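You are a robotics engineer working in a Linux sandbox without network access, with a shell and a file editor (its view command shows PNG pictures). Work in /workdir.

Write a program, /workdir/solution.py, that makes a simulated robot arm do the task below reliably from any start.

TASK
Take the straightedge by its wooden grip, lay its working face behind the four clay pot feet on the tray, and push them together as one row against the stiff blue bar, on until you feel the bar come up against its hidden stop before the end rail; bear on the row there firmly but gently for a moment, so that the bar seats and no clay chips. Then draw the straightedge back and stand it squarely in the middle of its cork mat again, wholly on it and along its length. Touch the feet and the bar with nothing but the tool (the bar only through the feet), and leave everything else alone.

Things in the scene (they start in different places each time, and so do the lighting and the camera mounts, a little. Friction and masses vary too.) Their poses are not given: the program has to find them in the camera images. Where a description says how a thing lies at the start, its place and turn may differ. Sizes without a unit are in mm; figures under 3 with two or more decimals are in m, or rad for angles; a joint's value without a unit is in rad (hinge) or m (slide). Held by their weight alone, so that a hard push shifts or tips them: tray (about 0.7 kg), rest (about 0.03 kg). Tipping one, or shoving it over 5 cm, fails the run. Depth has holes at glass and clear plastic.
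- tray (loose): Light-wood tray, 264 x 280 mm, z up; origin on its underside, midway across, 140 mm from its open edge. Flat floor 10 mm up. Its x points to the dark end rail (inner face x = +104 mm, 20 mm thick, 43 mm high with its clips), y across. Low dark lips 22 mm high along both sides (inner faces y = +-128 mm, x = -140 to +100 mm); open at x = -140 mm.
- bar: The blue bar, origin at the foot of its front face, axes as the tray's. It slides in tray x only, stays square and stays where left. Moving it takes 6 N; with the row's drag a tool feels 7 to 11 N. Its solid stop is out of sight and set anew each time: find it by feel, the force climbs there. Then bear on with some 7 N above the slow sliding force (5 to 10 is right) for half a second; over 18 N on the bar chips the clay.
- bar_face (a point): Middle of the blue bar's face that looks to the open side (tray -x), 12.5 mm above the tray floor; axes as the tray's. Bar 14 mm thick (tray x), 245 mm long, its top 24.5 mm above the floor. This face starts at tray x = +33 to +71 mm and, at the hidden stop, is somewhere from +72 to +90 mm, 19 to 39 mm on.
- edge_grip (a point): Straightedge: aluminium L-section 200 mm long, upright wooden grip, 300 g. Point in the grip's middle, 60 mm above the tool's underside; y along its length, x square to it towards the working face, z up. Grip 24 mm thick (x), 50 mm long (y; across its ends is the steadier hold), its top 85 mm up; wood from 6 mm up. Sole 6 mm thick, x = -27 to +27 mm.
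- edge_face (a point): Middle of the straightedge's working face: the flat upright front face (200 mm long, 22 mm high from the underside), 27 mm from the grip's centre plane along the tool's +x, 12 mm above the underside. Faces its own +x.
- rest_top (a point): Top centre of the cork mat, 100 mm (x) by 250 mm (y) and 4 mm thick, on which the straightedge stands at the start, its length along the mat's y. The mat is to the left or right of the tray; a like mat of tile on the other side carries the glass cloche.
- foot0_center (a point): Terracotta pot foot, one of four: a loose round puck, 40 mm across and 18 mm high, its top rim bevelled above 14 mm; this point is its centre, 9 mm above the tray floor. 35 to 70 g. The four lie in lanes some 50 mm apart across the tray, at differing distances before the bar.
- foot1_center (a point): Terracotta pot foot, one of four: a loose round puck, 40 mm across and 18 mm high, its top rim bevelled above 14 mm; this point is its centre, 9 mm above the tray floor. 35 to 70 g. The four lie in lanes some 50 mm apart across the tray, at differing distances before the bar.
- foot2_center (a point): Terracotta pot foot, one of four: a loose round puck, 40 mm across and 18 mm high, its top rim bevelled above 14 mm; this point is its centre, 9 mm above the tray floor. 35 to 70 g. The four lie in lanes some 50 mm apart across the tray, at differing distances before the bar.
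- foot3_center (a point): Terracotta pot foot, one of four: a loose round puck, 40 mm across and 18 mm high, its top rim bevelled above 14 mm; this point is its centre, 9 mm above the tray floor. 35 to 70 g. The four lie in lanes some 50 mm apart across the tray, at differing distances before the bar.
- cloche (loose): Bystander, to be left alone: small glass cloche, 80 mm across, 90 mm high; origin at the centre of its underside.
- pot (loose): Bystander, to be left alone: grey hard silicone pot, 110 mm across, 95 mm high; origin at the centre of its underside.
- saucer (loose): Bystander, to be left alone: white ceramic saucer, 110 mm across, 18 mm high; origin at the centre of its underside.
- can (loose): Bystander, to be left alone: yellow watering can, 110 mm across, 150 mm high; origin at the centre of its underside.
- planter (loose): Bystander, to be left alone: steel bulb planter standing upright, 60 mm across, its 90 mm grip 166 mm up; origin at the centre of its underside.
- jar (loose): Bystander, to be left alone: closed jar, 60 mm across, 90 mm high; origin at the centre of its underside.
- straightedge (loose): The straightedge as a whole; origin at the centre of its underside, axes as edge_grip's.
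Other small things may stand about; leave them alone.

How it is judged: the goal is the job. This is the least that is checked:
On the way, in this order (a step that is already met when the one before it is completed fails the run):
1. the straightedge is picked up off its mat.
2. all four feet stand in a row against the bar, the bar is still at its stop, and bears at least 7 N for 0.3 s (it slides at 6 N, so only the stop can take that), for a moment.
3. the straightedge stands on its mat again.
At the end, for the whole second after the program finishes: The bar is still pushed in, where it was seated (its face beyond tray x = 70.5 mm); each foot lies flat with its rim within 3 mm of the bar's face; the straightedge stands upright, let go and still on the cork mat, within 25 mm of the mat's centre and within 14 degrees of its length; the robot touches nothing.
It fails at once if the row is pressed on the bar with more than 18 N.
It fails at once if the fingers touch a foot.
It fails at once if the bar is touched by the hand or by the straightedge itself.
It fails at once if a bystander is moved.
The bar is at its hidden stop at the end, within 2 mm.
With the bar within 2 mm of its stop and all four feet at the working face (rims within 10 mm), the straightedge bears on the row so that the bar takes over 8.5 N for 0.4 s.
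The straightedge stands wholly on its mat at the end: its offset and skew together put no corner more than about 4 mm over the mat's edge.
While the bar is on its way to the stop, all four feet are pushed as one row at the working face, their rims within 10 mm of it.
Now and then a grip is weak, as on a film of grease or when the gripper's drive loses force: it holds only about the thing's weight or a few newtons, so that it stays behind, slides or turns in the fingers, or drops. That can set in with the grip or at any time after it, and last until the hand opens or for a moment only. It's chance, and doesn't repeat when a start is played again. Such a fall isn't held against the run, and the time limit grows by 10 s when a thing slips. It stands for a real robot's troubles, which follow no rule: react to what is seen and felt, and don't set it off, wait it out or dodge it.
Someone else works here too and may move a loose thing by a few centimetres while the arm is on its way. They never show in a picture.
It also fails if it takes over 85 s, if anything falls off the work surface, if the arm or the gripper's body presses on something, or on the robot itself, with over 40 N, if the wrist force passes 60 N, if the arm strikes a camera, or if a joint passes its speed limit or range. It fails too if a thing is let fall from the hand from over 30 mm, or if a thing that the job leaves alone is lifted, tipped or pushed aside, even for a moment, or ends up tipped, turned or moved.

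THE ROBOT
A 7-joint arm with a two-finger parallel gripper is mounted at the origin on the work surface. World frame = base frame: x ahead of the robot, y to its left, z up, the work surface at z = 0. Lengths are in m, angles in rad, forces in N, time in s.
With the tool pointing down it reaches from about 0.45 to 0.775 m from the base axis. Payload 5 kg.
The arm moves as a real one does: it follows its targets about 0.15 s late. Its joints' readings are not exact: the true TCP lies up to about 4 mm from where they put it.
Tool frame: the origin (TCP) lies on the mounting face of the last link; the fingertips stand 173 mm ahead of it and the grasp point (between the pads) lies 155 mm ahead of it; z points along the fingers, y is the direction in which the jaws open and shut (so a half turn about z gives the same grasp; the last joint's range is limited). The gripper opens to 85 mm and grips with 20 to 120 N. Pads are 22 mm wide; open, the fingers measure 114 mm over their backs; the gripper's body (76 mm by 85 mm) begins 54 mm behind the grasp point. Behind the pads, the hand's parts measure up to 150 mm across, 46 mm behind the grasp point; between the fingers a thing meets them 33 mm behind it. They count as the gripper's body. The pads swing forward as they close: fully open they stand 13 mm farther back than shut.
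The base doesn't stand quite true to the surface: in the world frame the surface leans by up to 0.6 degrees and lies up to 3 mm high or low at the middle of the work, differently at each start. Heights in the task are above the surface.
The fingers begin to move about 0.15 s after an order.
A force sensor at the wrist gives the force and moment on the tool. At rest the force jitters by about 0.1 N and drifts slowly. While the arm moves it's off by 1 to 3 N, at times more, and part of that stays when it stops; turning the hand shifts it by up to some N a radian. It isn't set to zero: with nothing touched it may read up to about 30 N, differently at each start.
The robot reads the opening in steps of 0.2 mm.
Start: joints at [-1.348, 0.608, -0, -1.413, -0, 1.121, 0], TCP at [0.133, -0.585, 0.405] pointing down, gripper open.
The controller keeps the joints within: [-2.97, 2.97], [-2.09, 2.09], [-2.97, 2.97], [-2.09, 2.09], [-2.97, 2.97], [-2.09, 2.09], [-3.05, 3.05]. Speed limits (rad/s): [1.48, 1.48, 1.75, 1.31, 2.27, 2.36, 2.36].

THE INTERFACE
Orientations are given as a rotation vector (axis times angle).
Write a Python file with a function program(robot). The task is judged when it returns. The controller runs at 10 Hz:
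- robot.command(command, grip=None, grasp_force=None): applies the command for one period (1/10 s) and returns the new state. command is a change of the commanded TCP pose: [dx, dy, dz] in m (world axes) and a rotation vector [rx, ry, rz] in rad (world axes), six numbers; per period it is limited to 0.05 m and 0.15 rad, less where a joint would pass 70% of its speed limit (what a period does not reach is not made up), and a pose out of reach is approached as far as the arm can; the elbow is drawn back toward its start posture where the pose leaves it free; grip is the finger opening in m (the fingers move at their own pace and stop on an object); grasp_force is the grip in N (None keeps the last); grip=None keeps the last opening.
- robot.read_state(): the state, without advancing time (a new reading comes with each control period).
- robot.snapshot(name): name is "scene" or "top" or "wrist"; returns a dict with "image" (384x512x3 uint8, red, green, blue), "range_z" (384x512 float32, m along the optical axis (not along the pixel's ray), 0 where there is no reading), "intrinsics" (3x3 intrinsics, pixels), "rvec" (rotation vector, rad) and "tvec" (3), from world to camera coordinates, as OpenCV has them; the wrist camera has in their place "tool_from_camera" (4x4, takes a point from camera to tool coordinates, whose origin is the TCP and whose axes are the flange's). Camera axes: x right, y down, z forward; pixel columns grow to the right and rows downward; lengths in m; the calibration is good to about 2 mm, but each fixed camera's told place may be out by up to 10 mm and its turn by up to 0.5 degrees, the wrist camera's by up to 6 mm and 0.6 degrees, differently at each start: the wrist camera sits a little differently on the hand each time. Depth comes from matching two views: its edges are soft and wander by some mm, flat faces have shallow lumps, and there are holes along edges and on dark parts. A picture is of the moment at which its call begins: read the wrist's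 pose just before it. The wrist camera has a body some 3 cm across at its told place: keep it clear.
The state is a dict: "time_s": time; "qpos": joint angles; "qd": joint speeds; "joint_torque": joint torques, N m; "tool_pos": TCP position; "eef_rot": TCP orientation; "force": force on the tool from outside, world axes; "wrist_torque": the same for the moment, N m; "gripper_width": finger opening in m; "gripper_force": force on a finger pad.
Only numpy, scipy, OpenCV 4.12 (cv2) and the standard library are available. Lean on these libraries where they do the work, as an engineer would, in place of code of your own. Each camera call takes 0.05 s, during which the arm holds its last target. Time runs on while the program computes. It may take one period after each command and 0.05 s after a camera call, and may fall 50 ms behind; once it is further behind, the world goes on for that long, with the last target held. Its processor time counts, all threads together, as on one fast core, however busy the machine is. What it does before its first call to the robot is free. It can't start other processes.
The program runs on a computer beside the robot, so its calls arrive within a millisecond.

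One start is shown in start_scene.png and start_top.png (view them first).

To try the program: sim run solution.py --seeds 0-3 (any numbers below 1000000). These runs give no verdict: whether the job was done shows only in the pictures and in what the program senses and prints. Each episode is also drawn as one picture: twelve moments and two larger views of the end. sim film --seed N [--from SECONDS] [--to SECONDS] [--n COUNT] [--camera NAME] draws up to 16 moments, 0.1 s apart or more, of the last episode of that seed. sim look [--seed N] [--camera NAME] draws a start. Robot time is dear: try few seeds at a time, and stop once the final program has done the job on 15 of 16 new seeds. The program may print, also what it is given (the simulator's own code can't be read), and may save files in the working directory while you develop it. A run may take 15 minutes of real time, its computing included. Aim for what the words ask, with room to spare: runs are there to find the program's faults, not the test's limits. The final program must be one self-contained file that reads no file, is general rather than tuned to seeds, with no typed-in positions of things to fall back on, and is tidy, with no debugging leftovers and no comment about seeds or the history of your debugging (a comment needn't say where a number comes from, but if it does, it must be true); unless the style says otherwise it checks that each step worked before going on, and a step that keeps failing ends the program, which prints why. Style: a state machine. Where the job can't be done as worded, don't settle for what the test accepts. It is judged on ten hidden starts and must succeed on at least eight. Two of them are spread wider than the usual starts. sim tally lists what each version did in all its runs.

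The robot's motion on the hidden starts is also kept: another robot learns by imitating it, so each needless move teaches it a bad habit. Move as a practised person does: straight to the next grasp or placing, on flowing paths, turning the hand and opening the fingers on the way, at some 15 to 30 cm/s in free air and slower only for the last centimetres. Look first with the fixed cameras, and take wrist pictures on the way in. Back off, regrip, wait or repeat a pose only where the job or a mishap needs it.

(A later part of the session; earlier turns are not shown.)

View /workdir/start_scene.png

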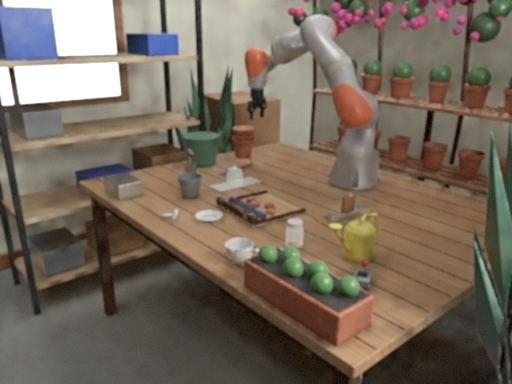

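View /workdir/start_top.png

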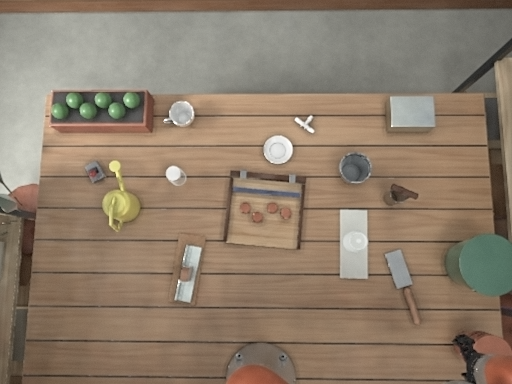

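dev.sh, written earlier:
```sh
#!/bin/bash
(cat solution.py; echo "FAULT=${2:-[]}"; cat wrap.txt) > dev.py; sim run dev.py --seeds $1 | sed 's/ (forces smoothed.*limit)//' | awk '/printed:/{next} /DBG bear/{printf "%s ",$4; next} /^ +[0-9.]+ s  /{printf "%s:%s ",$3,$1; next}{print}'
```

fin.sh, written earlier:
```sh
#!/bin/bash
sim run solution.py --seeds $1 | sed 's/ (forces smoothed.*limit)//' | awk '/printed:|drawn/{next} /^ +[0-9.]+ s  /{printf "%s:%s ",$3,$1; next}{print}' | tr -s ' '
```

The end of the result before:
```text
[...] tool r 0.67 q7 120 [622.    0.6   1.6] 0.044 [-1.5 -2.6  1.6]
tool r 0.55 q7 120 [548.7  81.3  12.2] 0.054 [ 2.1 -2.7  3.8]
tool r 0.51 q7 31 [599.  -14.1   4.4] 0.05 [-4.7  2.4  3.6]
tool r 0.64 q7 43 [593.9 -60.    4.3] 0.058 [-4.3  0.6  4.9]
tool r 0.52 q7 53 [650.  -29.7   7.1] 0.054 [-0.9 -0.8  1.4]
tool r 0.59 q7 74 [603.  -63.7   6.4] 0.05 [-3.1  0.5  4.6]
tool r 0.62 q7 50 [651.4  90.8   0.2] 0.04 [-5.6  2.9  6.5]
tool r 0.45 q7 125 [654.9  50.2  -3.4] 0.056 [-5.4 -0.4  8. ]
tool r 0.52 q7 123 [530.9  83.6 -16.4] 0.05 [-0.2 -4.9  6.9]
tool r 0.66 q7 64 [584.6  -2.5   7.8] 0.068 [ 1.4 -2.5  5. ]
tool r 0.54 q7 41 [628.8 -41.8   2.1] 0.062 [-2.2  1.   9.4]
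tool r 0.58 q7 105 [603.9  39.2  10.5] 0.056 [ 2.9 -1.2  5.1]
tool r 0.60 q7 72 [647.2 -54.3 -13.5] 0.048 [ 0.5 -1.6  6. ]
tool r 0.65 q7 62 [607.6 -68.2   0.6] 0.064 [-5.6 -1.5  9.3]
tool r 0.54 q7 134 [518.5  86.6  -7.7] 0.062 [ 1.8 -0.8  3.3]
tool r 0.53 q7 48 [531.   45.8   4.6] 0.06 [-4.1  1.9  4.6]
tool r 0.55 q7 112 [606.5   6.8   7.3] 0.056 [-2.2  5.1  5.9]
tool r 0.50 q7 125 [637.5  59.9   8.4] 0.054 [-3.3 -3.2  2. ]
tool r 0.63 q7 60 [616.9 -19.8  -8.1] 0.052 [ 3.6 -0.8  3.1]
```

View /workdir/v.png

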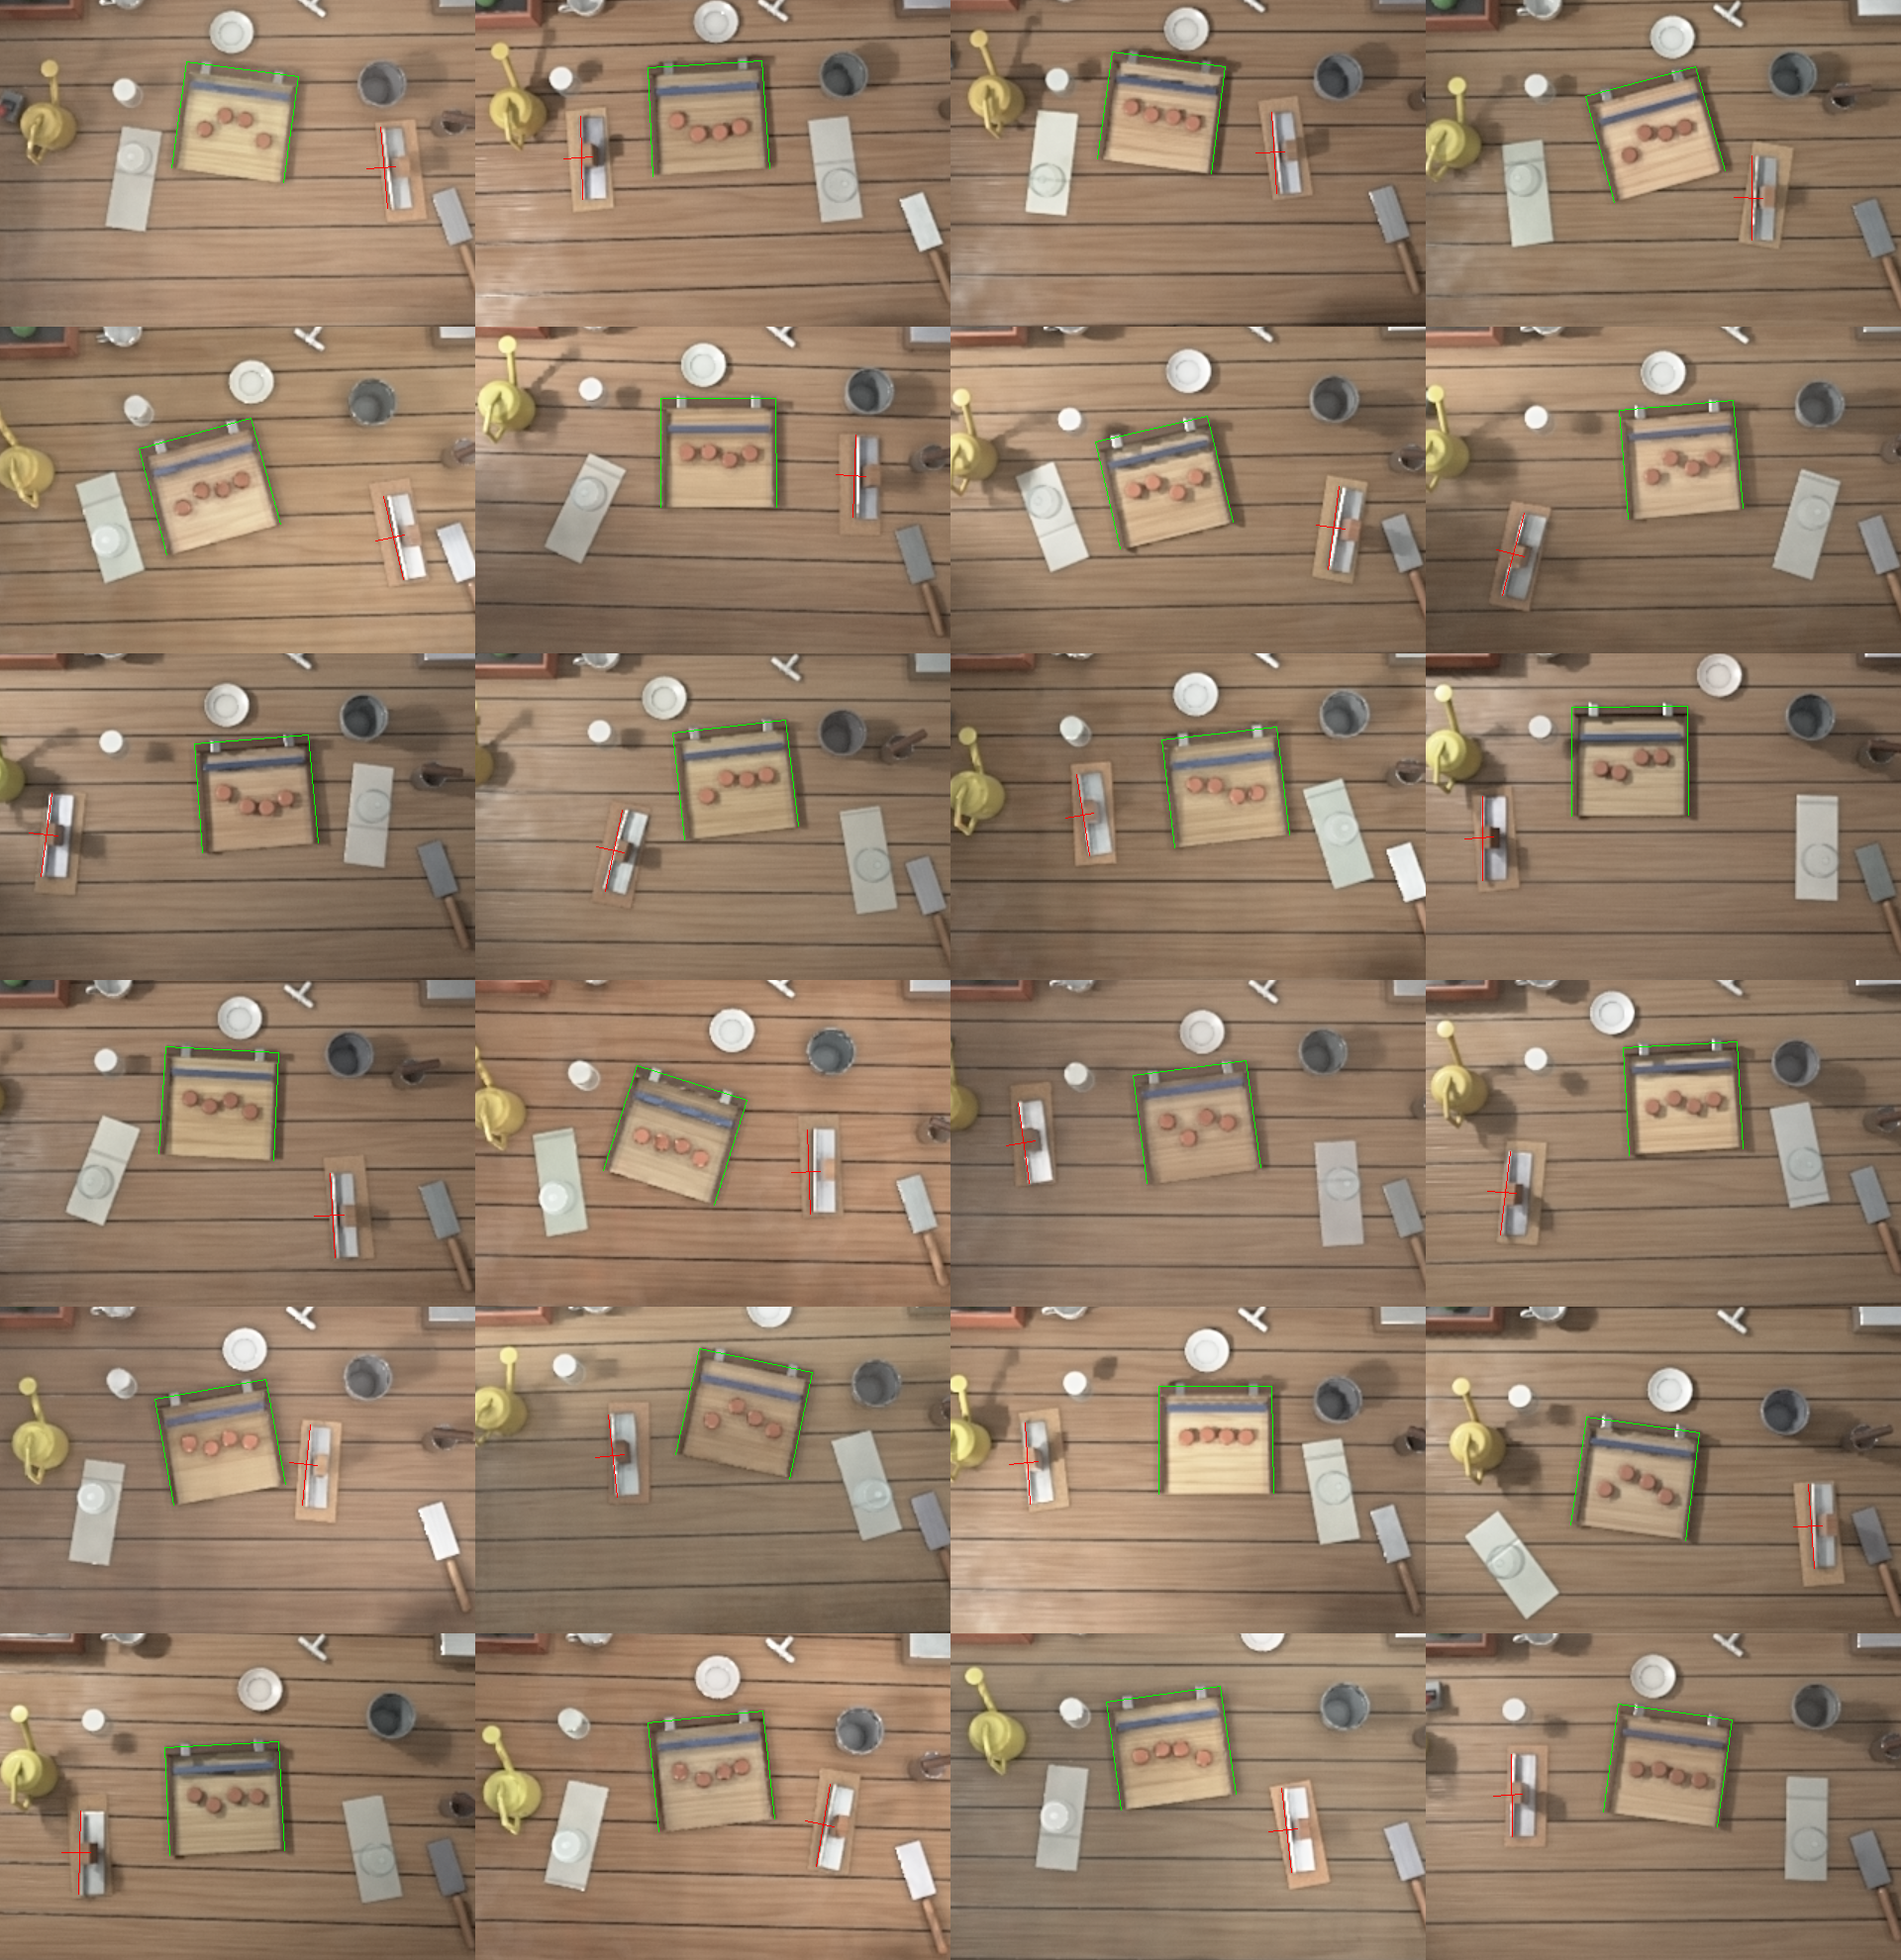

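```bash
cd /workdir; awk 'length>100{print "LONG",NR}' solution.py; python3 -m pyflakes solution.py 2>/dev/null; sed -n '1,62p' solution.py; sed -n '/^# -* moving/,/^# -* the job/p' solution.py;  sed -n '/def push(self/,/def carry_out/p' solution.py; grep -n "seed\|DBG" solution.py
```

```text
"""Seat a row of pot feet against the tray's bar with the straightedge, then put the tool back.

The top camera gives a first plan.  Wrist depth pictures, taken on the move, keep the poses of
the straightedge, mat, tray, feet and bar up to date and show any slip in the fingers.  The
bar's stop is found by force.  The job is a state machine (class Job); lengths are in m.
"""
import cv2
import numpy as np
from scipy import ndimage
from scipy.optimize import least_squares
from scipy.spatial.transform import Rotation

# Shapes, as (low corner, high corner) in each thing's own frame.
SOLE = np.array([[-0.027, -0.100, 0.0], [0.027, 0.100, 0.006]])
BLADE = np.array([[0.021, -0.100, 0.0], [0.027, 0.100, 0.022]])
GRIP = np.array([[-0.012, -0.025, 0.0], [0.012, 0.025, 0.085]])
MAT = np.array([[-0.050, -0.125], [0.050, 0.125]])
TRAY = np.array([[-0.140, -0.140], [0.124, 0.140]])
FLOOR = np.array([[-0.140, -0.128], [0.104, 0.128]])
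RAIL = np.array([[0.104, -0.140], [0.124, 0.140]])
LIP = np.array([[-0.140, 0.128], [0.104, 0.140]])      # and its mirror image
SOLE_CORNERS = np.array([[x, y, 0.0] for x in SOLE[:, 0] for y in SOLE[:, 1]])
FACE_X, GRIP_TOP = BLADE[1, 0], GRIP[1, 2]
MAT_TOP, FLOOR_TOP, LIP_TOP = 0.004, 0.010, 0.022      # heights above the table
FOOT_TOP, BAR_TOP, RAIL_TOP = 0.028, 0.0345, 0.040
FOOT_RADIUS, BAR_THICKNESS = 0.020, 0.014
STOP_RANGE = (0.072, 0.090)             # tray x of the bar's face at its stop
LEAST_TRAVEL = 0.019                    # of the bar, from its start to its stop

# The hand.
OPEN = 0.085
CARRY_GRIP = 22.0                       # N; light, so that a jammed tool slides in the fingers
PUSH_GRIP = 110.0                       # N; the row's force would otherwise turn the tool
PAD_FRONT, OPEN_TIP = 0.011, 0.160      # tool x of the pads' edge, tool z of the open fingertips
GRASP_POINT = np.array([0.0, 0.0, 0.155])
GRIP_DEPTH = 0.130                      # tool z of the grip's top when it is held
FLIP = np.diag([1.0, -1.0, -1.0])       # from an upright frame to the hand pointing down
HOLD = np.r_[np.c_[FLIP, [0, 0, GRIP_TOP + GRIP_DEPTH]], [[0, 0, 0, 1]]]    # hand on the tool
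WRIST_RANGE, MAX_TILT = 3.03, 0.6
WRIST_BEHIND_TCP = 0.126
INNER_REACH = 0.43                      # least distance of the wrist from the base axis

# Motion.
DT = 0.1
SPEED, CLIMB_SPEED, LANDING_SPEED, SWEEP_SPEED = 0.28, 0.18, 0.09, 0.07
PUSH_SPEED, FEEL_SPEED = 0.012, 0.005   # sliding the bar: short of the stop's range, and within it
LAG_AGES = (0.0, 0.1, 0.2, 0.25, 0.3, 0.4, 0.5)        # s since a step's period began ...
LAG_SHARES = (1.0, 0.91, 0.40, 0.22, 0.12, 0.04, 0.0)   # ... and the share of it not yet made
ACCELERATION, BRAKING = 0.7, 0.4
TURN_LENGTH = 0.2                       # m of travel that count as much as a radian of turn
CARRY_HEIGHT = 0.055                    # sole above the table; clears all of the tray
SKIM = 0.004                            # sole above the tray's floor while pushing

# Feel.
BEAR_FORCE, BEAR_TIME = 7.0, 0.6        # above the sliding force
LEAST_BEAR_FORCE = 4.2                  # if the tray will not stand more
STOP_RISE = 1.8                         # rise above the sliding force that marks the stop
SLIDING_RANGE = (6.0, 11.5)             # believable readings of the force that moves bar and row
STIFFNESS = 7000.0                      # N/m, hand against the stop

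MAX_GRASPS, MAX_SEATINGS, MAX_STATES = 6, 3, 70

# ---------------------------------------------------------------------------- moving

def braking_speed(distance):
    """The speed from which the hand can just come to rest within a distance."""
    half_step = BRAKING * DT / 2
    return min(np.sqrt(half_step ** 2 + 2 * BRAKING * distance) - half_step, distance / DT)


def limited(vector, length):
    return vector * min(1.0, length / max(np.linalg.norm(vector), 1e-12))


def coordinates(hand):
    """x, y, z, yaw, pitch and roll of the hand, with the yaw inside the last joint's range."""
    yaw, pitch, roll = Rotation.from_matrix(hand[:3, :3] @ FLIP).as_euler("ZYX")
    bearing = np.arctan2(hand[1, 3], hand[0, 3])
    yaw = bearing + np.clip(wrap(yaw - bearing), -WRIST_RANGE, WRIST_RANGE)
    return np.r_[hand[:3, 3], yaw, np.clip([pitch, roll], -MAX_TILT, MAX_TILT)]


def hand_pose(place):
    return transform(Rotation.from_euler("ZYX", place[3:]).as_matrix() @ FLIP, place[:3])


def way_to(start, goal):
    """The way between two places, round the robot's base: x, y and the turn as a length."""
    (r0, a0), (r1, a1) = [(np.hypot(*p[:2]), np.arctan2(p[1], p[0])) for p in (start, goal)]
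    out, around = np.array([np.cos(a0), np.sin(a0)]), np.array([-np.sin(a0), np.cos(a0)])
    return np.r_[(r1 - r0) * out + r0 * (a1 - a0) * around, TURN_LENGTH * (goal[3] - start[3])]


def lean_into_reach(pose, pivot):
    """A tip about the straightedge's length, round a pivot, that keeps the wrist within reach."""
    radius = np.hypot(*pose[:2, 3])
    outward = pose[:2, 0] @ pose[:2, 3] / radius
    if radius > INNER_REACH or abs(outward) < 0.5:
        return np.eye(4)
    lever = GRIP_TOP + GRIP_DEPTH + WRIST_BEHIND_TCP - pivot[2]
    angle = np.clip((INNER_REACH - radius) / (lever * outward), -0.35, 0.35)
    turn = Rotation.from_euler("y", angle).as_matrix()
    return transform(turn, pivot - turn @ pivot)


class Arm:
    """Keeps the commanded pose and steers it smoothly to goals that may change on the way."""

    def __init__(self, robot):
        self.robot = robot
        self.state = robot.read_state()
        self.target = coordinates(self.pose)
        self.velocity = np.zeros(6)
        self.free_lift = self.state["force"][2]
        self.opening, self.squeeze = OPEN, CARRY_GRIP
        self.recent_steps = []

    @property
    def pose(self):
        return transform(Rotation.from_rotvec(self.state["eef_rot"]).as_matrix(),
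                         self.state["tool_pos"])

    @property
    def lag(self):
        return self.target[:3] - self.state["tool_pos"]

    @property
    def pending(self):
        """What the arm has yet to make of its recent steps."""
        now = self.state["time_s"]
        return sum((np.interp(now - began, LAG_AGES, LAG_SHARES) * change
                    for began, change in self.recent_steps), np.zeros(6))

    @property
    def support(self):
        """The upward force on the hand; about -3 N while it carries the straightedge."""
        return self.state["force"][2] - self.free_lift

    def step(self, change=np.zeros(6)):
        """Change the commanded coordinates, for one control period."""
        turn = hand_pose(self.target + change)[:3, :3] @ hand_pose(self.target)[:3, :3].T
        self.state = self.robot.command(np.r_[change[:3], Rotation.from_matrix(turn).as_rotvec()],
                                        grip=self.opening, grasp_force=self.squeeze)
        self.target, self.velocity = self.target + change, change / DT
        self.recent_steps = self.recent_steps[-4:] + [(self.state["time_s"] - DT, change)]
        # The controller drops what it cannot reach, so check the target against the real motion.
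        heading_for = coordinates(self.pose) + self.pending
        if np.any(np.abs(heading_for - self.target) > [0.0015] * 3 + [0.015] * 3):
            self.target = heading_for

    def distance_to(self, hand):
        return np.linalg.norm(way_to(self.target, coordinates(hand)))

    def tilt_to(self, hand):
        return np.linalg.norm(coordinates(hand)[4:] - self.target[4:])

    def steer(self, hand, rise=0.0, speed=SPEED):
        """One period towards a pose, held higher by `rise`; it climbs before it travels."""
        goal = coordinates(hand)
        way, climb = way_to(self.target, goal), goal[2] + rise - self.target[2]
        clear = np.interp(climb, [0.012, 0.037], [1, 0])
        wanted = limited(way / DT, min(clear * speed, braking_speed(np.linalg.norm(way))))
        level = self.velocity[[0, 1, 3]] * [1, 1, TURN_LENGTH]
        level += limited(wanted - level, ACCELERATION * DT)
        wanted = np.sign(climb) * min(CLIMB_SPEED, braking_speed(abs(climb)))
        if self.opening < OPEN:
            wanted = max(wanted, -LANDING_SPEED)
        vertical = self.velocity[2] + limited(wanted - self.velocity[2], ACCELERATION * DT)
        vertical = max(vertical, self.yielding_speed())
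        tilt = limited((goal[4:] - self.target[4:]) / (2 * DT), clear * 0.3)
        self.step(DT * np.r_[level[:2], vertical, level[2] / TURN_LENGTH, tilt])

    def yielding_speed(self):
        """The least upward speed: enough to relieve the hand if it has come down on something."""
        return max(0.002 - self.lag[2], 0) / DT if self.support > 12 else -np.inf

    def brake(self, halt_descent=False):
        """One period of stopping as quickly as is reasonable."""
        level = self.velocity * [1, 1, 0, 1, 0, 0]
        speed = np.linalg.norm(level[[0, 1, 3]] * [1, 1, TURN_LENGTH])
        level *= max(0.0, 1 - 2.5 * ACCELERATION * DT / max(speed, 1e-6))
        level[2] = max(0.0, self.yielding_speed(), -self.lag[2] / DT if halt_descent else 0.0)
        self.step(level * DT)


# ---------------------------------------------------------------------------- the job
    def push(self):
        """Slide the bar slowly, learning its sliding force, until the force climbs."""
        if self.earliest_stop is None:
            self.earliest_stop = max(STOP_RANGE[0], self.bar_face + LEAST_TRAVEL)
        forces, measured = [], False
        for _ in self.cycles(12, "the bar does not come to its stop"):
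            force, moment = self.pushing_load() - self.tare
            forces = forces[-4:] + [force]
            if len(forces) == 5 and np.ptp(forces) < 1.0 and force > SLIDING_RANGE[0] - 1:
                self.sliding = np.clip(np.median(forces), self.sliding, SLIDING_RANGE[1])
                measured = True
            row_front = self.face_x(hand_pose(self.arm.target) @ self.in_hand) + 2 * FOOT_RADIUS
            may_stop = row_front > self.earliest_stop - 0.004
            if force > (self.sliding if measured or may_stop else SLIDING_RANGE[1]) + STOP_RISE:
                return self.bear
            if row_front > STOP_RANGE[1] + 0.012:
                raise Failure("felt no stop where the bar should have met it")
            self.watch_grip(4)
            self.push_step((FEEL_SPEED if may_stop else PUSH_SPEED) * DT, force, moment)

    def bear(self):
        """Hold the row against the stop, firmly but gently, then check the row by sight."""
        aim, held, recent = BEAR_FORCE, 0.0, []
        for cycle in self.cycles(6, "could not hold the bearing force at the stop"):
            force, moment = self.pushing_load() - self.tare
            excess = force - self.sliding
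            recent = recent[-5:] + [excess]
            # On a slick table the whole tray gives way, by jerks or creeping: stay below that.
            if excess < max(recent) - 1.5 or (cycle > 12 and not held):
                aim = np.clip(max(recent) - 0.9, LEAST_BEAR_FORCE, aim)
            held = held + DT if min(5.0, aim - 0.7) < excess < BEAR_FORCE + 2.5 else 0.0
            if held > BEAR_TIME + DT / 2:
                break
            under_way = self.arm.pending[:3] @ self.tray[:3, 0]
            if cycle > 0:
                self.watch_grip(4)
            if cycle > 5 and max(recent) < 3:   # not the stop after all: the bar slides on
                self.sliding = np.clip(force, self.sliding, SLIDING_RANGE[1])
                return self.push
            wanting = (aim - excess) / STIFFNESS - under_way
            self.push_step(np.clip(0.6 * wanting, -0.001, 0.0004), force, moment)
        self.watch_grip(1)
        self.gaps = None
        self.update_tray()
        print(f"         slid at {self.sliding:.1f} N, bore {force:.1f} N, "
              f"bar at {self.bar_face * 1000:.1f} mm")
        if excess < 5:
            print("         the tray gave way before the full bearing force was reached")
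        if self.gaps is not None:
            print(f"         widest gap to the bar {self.gaps.max() * 1000:.1f} mm")
            self.seated = self.gaps.max() < 0.0025 and self.bar_face > STOP_RANGE[0] - 0.005
        self.seatings += 1
        if not self.seated and self.seatings >= MAX_SEATINGS:
            raise Failure("the four feet are not seen in a row against the bar at its stop")
        return self.draw_back

    def draw_back(self):
        """Draw the face straight back from the row, rising once it is clear."""
        start = self.face_x(self.tool)
        within_reach = INNER_REACH - np.hypot(*self.tray[:2, 3]) + FACE_X
        end = max(self.bar_face - (0.150 if self.seated else 0.060), within_reach)
        goal = self.on_tray(min(start - 0.02, end))
        hand = self.hand_for(goal)
        whole = self.arm.distance_to(hand)
        for _ in self.cycles(4, "could not draw the straightedge back"):
            left = self.arm.distance_to(hand)
            if not self.seated and left < 0.002:
                return self.sweep
            if self.seated and left < min(0.06, whole / 2):
                return self.carry_out
            rise = np.interp(whole - left, [0.005, 0.060], [0, 0.030]) if self.seated else 0.0
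            self.arm.steer(hand, rise)
            self.watch_grip(3)

    def carry_out(self):
```

```bash
cd /workdir; ./fin.sh 400-407
```

```text
seed 400: ran (24.15 s)
 peaks: {'wrist_N': 16.52, 'joint_speed': 0.39}
survey:0.0 reach:0.0 grasp:5.5 carry_in:6.0 sweep:8.8 push:10.1 bear:16.8 slid at 7.6 N, bore 14.4 N, bar at 88.8 mm
 widest gap to the bar -0.3 mm
draw_back:17.7 carry_out:18.2 touch_down:21.1 release:21.8 inspect:22.1 0.6 mm off the mat's centre, skew 0.1 deg, corners 22.4 mm inside
 done: the row is seated and the straightedge is back on its mat
seed 401: ran (24.45 s)
 peaks: {'wrist_N': 14.72, 'joint_speed': 0.44}
survey:0.0 reach:0.0 grasp:6.0 carry_in:6.5 sweep:9.2 push:10.8 bear:17.6 slid at 7.2 N, bore 14.0 N, bar at 83.6 mm
 widest gap to the bar 0.2 mm
draw_back:18.3 carry_out:18.8 touch_down:21.6 release:22.1 inspect:22.4 0.4 mm off the mat's centre, skew 0.1 deg, corners 22.8 mm inside
 done: the row is seated and the straightedge is back on its mat
seed 402: ran (22.75 s)
 peaks: {'wrist_N': 14.7, 'joint_speed': 0.49}
survey:0.0 reach:0.0 grasp:3.6 carry_in:4.2 sweep:7.5 push:8.7 bear:15.2 slid at 7.3 N, bore 14.3 N, bar at 79.9 mm
 widest gap to the bar 0.1 mm
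draw_back:15.9 carry_out:16.4 touch_down:19.9 release:20.4 inspect:20.7 0.2 mm off the mat's centre, skew 0.2 deg, corners 22.7 mm inside
 done: the row is seated and the straightedge is back on its mat
seed 403: ran (22.25 s)
 peaks: {'wrist_N': 14.61, 'joint_speed': 0.46}
survey:0.0 reach:0.0 grasp:6.3 carry_in:6.8 sweep:9.7 push:11.3 bear:15.2 slid at 7.3 N, bore 14.2 N, bar at 78.8 mm
 widest gap to the bar -0.2 mm
draw_back:16.0 carry_out:16.5 touch_down:19.3 release:19.9 inspect:20.2 0.5 mm off the mat's centre, skew -0.0 deg, corners 22.4 mm inside
 done: the row is seated and the straightedge is back on its mat
seed 404: ran (26.9 s)
 peaks: {'wrist_N': 13.47, 'joint_speed': 0.5}
survey:0.0 reach:0.0 grasp:6.0 carry_in:6.5 sweep:10.4 push:12.2 bear:18.2 slid at 7.2 N, bore 12.2 N, bar at 86.2 mm
 widest gap to the bar 0.2 mm
draw_back:19.6 carry_out:20.1 touch_down:23.9 release:24.6 inspect:24.9 0.3 mm off the mat's centre, skew 0.1 deg, corners 22.6 mm inside
 done: the row is seated and the straightedge is back on its mat
seed 405: ran (23.1 s)
 peaks: {'wrist_N': 14.9, 'joint_speed': 0.42}
survey:0.0 reach:0.0 grasp:6.2 carry_in:6.7 sweep:9.8 push:11.1 bear:15.6 slid at 7.7 N, bore 14.5 N, bar at 78.1 mm
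 widest gap to the bar -0.9 mm
draw_back:16.4 carry_out:16.9 touch_down:20.1 release:20.8 inspect:21.1 0.1 mm off the mat's centre, skew 0.2 deg, corners 22.7 mm inside
 done: the row is seated and the straightedge is back on its mat
seed 406: ran (22.3 s)
 peaks: {'wrist_N': 15.61, 'joint_speed': 0.47}
survey:0.0 reach:0.0 grasp:5.8 carry_in:6.2 sweep:9.2 push:10.3 bear:15.2 slid at 7.6 N, bore 14.6 N, bar at 73.8 mm
 widest gap to the bar 0.2 mm
draw_back:15.9 carry_out:16.4 touch_down:19.4 release:19.9 inspect:20.2 0.4 mm off the mat's centre, skew 0.0 deg, corners 22.7 mm inside
 done: the row is seated and the straightedge is back on its mat
seed 407: ran (24.0 s)
 peaks: {'wrist_N': 14.55, 'joint_speed': 0.38}
survey:0.0 reach:0.0 grasp:6.0 carry_in:6.5 sweep:9.8 push:11.0 bear:16.2 slid at 6.7 N, bore 13.7 N, bar at 84.4 mm
 widest gap to the bar 0.3 mm
draw_back:17.2 carry_out:17.7 touch_down:21.1 release:21.6 inspect:21.9 0.1 mm off the mat's centre, skew -0.2 deg, corners 22.5 mm inside
 done: the row is seated and the straightedge is back on its mat
8 run
```

```bash
cd /workdir; ./fin.sh 408-415; python3 -c "
import cv2,numpy as np,glob
I=[cv2.imread(glob.glob('pics/film_*_%d.png'%s)[0])[675:] for s in range(400,416)]
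I=[np.hstack([cv2.resize(i[:,:600],(300,225)),cv2.resize(i[110:335,730:1030],(300,225))]) for i in I]+[np.zeros((225,600,3),'uint8')]*2
cv2.imwrite('v.png',np.vstack([np.hstack(I[k:k+3]) for k in range(0,18,3)]))"; sim tally solution.py
```

View /workdir/v.png

```text
seed 408: ran (24.2 s)
 peaks: {'wrist_N': 15.05, 'joint_speed': 0.52}
survey:0.0 reach:0.0 grasp:4.0 carry_in:4.5 sweep:7.8 push:9.2 bear:16.4 slid at 7.3 N, bore 14.5 N, bar at 86.1 mm
 widest gap to the bar -0.4 mm
draw_back:17.4 carry_out:17.9 touch_down:21.4 release:21.9 inspect:22.1 0.2 mm off the mat's centre, skew 0.1 deg, corners 22.8 mm inside
 done: the row is seated and the straightedge is back on its mat
seed 409: ran (23.5 s)
 peaks: {'wrist_N': 13.91, 'joint_speed': 0.51}
survey:0.0 reach:0.0 grasp:4.0 carry_in:4.5 sweep:7.5 push:8.8 bear:15.2 slid at 7.2 N, bore 12.5 N, bar at 84.5 mm
 widest gap to the bar -0.1 mm
draw_back:16.6 carry_out:17.1 touch_down:20.6 release:21.1 inspect:21.4 0.4 mm off the mat's centre, skew -0.0 deg, corners 22.7 mm inside
 done: the row is seated and the straightedge is back on its mat
seed 410: ran (25.1 s)
 peaks: {'wrist_N': 14.49, 'joint_speed': 0.47}
survey:0.0 reach:0.0 grasp:6.2 carry_in:6.7 sweep:9.6 push:11.2 bear:17.6 slid at 7.0 N, bore 13.9 N, bar at 88.6 mm
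 widest gap to the bar -0.8 mm
draw_back:18.6 carry_out:19.1 touch_down:22.1 release:22.8 inspect:23.1 0.2 mm off the mat's centre, skew 0.1 deg, corners 22.8 mm inside
 done: the row is seated and the straightedge is back on its mat
seed 411: ran (21.45 s)
 peaks: {'wrist_N': 15.16, 'joint_speed': 0.63}
survey:0.0 reach:0.0 grasp:4.0 carry_in:4.5 sweep:7.4 push:8.4 bear:14.2 slid at 7.2 N, bore 14.2 N, bar at 78.6 mm
 widest gap to the bar 0.3 mm
draw_back:14.9 carry_out:15.3 touch_down:18.6 release:19.1 inspect:19.4 0.7 mm off the mat's centre, skew -0.1 deg, corners 22.1 mm inside
 done: the row is seated and the straightedge is back on its mat
seed 412: ran (22.3 s)
 peaks: {'wrist_N': 14.45, 'joint_speed': 0.49}
survey:0.0 reach:0.0 grasp:3.8 carry_in:4.2 sweep:7.8 push:9.5 bear:13.9 slid at 6.9 N, bore 12.3 N, bar at 83.3 mm
 widest gap to the bar 0.1 mm
draw_back:15.3 carry_out:15.8 touch_down:19.4 release:19.9 inspect:20.2 0.1 mm off the mat's centre, skew 0.0 deg, corners 22.9 mm inside
 done: the row is seated and the straightedge is back on its mat
seed 413: ran (25.35 s)
 peaks: {'wrist_N': 15.15, 'joint_speed': 0.49}
survey:0.0 reach:0.0 grasp:3.8 carry_in:4.2 weak grip: 24 N on the pads, the straightedge shifted 6.0 mm
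steady:4.5 release:4.7 reach:5.0 grasp:5.8 carry_in:6.3 weak grip: 24 N on the pads, the straightedge shifted 6.1 mm
steady:6.6 release:6.8 reach:7.1 grasp:8.0 carry_in:8.4 sweep:11.5 push:13.2 bear:18.0 slid at 7.7 N, bore 14.6 N, bar at 79.0 mm
 widest gap to the bar -0.7 mm
draw_back:18.8 carry_out:19.2 touch_down:22.4 release:23.0 inspect:23.3 0.2 mm off the mat's centre, skew 0.4 deg, corners 22.3 mm inside
 done: the row is seated and the straightedge is back on its mat
seed 414: ran (22.3 s)
 peaks: {'wrist_N': 15.4, 'joint_speed': 0.43}
survey:0.0 reach:0.0 grasp:6.2 carry_in:6.7 sweep:9.5 push:11.4 bear:15.2 slid at 7.7 N, bore 14.8 N, bar at 86.1 mm
 widest gap to the bar 0.6 mm
draw_back:15.9 carry_out:16.4 touch_down:19.4 release:19.9 inspect:20.2 0.3 mm off the mat's centre, skew 0.1 deg, corners 22.5 mm inside
 done: the row is seated and the straightedge is back on its mat
seed 415: ran (28.6 s)
 peaks: {'wrist_N': 14.94, 'joint_speed': 0.47}
survey:0.0 reach:0.0 grasp:4.2 carry_in:4.7 weak grip: 24 N on the pads, the straightedge shifted 6.0 mm
steady:4.9 release:5.0 reach:5.4 grasp:6.2 carry_in:6.8 sweep:10.3 push:11.9 weak grip: 114 N on the pads, the straightedge shifted 8.8 mm
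steady:12.9 put_down:13.3 touch_down:13.5 release:14.3 reach:14.7 grasp:15.2 sweep:15.7 push:16.1 bear:20.4 slid at 7.9 N, bore 14.9 N, bar at 79.3 mm
 widest gap to the bar -0.6 mm
draw_back:21.3 carry_out:21.8 touch_down:25.6 release:26.2 inspect:26.6 0.5 mm off the mat's centre, skew 0.2 deg, corners 22.4 mm inside
 done: the row is seated and the straightedge is back on its mat
8 run
versions 1-5: 47 runs
version 6, dev.py: 2 runs, on seeds 1-2; peak wrist force 50 N, highest fall 25 mm, largest shift of a thing to be left alone 0 mm
version 7, dev.py: 2 runs, on seeds 5-6; peak wrist force 16 N, highest fall 26 mm, largest shift of a thing to be left alone 0 mm
version 8, dev.py: 2 runs, on seeds 1-2; peak wrist force 15 N, highest fall 25 mm, largest shift of a thing to be left alone 0 mm
version 9, dev.py: 2 runs, on seeds 8-9; peak wrist force 79 N, highest fall 35 mm, largest shift of a thing to be left alone 0 mm
version 10, dev.py: 2 runs, on seeds 8-9; peak wrist force 40 N, highest fall 62 mm, largest shift of a thing to be left alone 0 mm
version 11, dev.py: 2 runs, on seeds 10,103; peak wrist force 16 N, highest fall 0 mm, largest shift of a thing to be left alone 0 mm
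version 12, solution.py: 8 runs, on seeds 100-107; peak wrist force 16 N, highest fall 0 mm, largest shift of a thing to be left alone 0 mm
version 13, solution.py: 9 runs, on seeds 103,200-207; peak wrist force 15 N, highest fall 0 mm, largest shift of a thing to be left alone 0 mm
version 14, dev.py: 1 runs, on seeds 201; peak wrist force 13 N, highest fall 0 mm, largest shift of a thing to be left alone 0 mm
version 15, dev.py: 2 runs, on seeds 103,201; peak wrist force 14 N, highest fall 0 mm, largest shift of a thing to be left alone 0 mm
version 16, dev.py: 1 runs, on seeds 201; peak wrist force 36 N, highest fall 19 mm, largest shift of a thing to be left alone 0 mm
version 17, solution.py as it stands: 16 runs, on seeds 400-415; peak wrist force 16 N, highest fall 0 mm, largest shift of a thing to be left alone 0 mm
```

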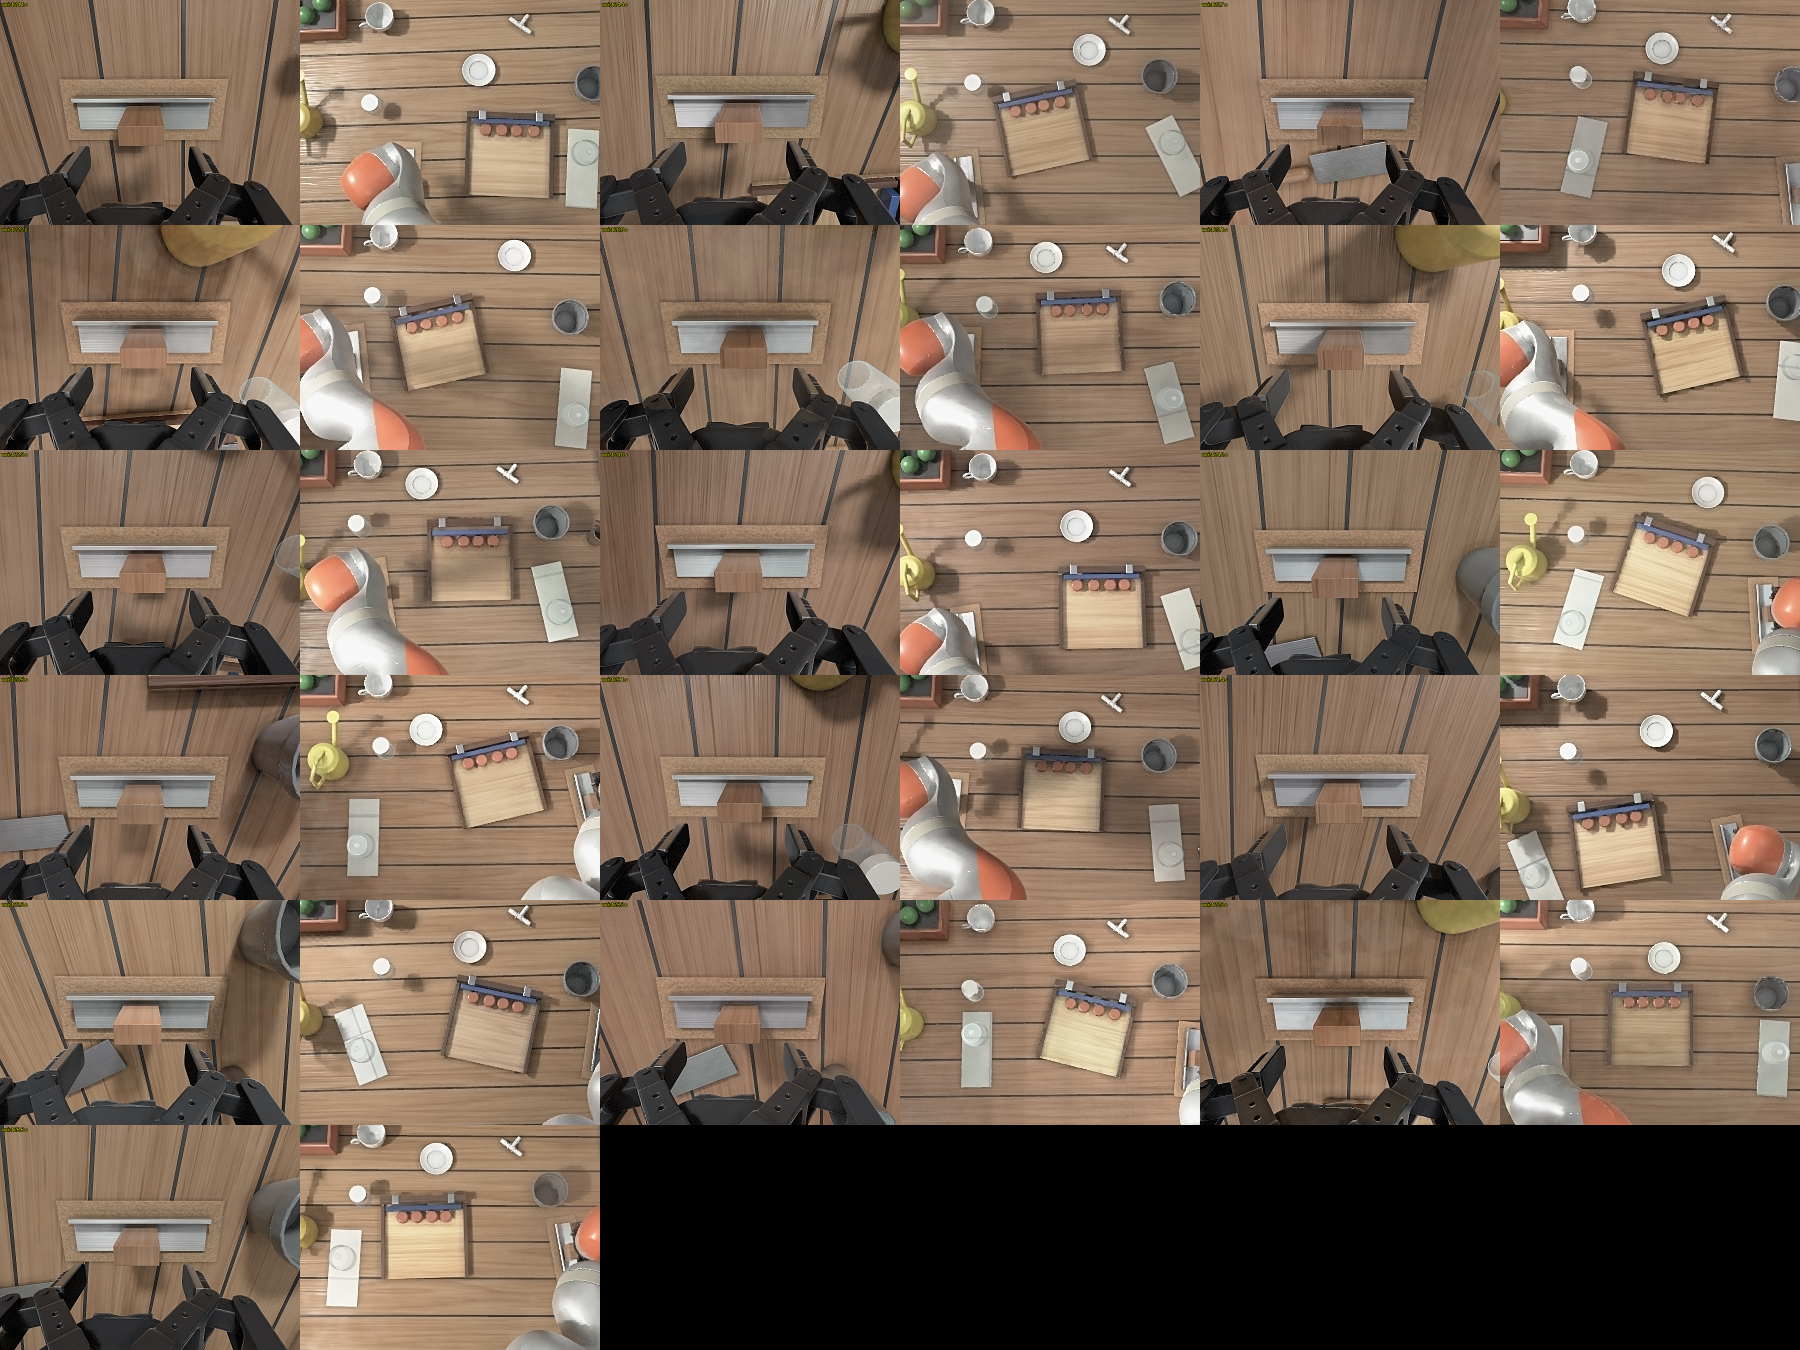

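```bash
cd /workdir; rm -rf data __pycache__ chk*.py v*.png view.py v3.py rec.* o.txt probe*.py dev.py dev.sh fin.sh wrap.txt off.py replay.py show.py; ls; sim tally solution.py | tail -1
```

```text
pics
solution.py
start_scene.png
start_top.png
version 17, solution.py as it stands: 16 runs, on seeds 400-415; peak wrist force 16 N, highest fall 0 mm, largest shift of a thing to be left alone 0 mm
```

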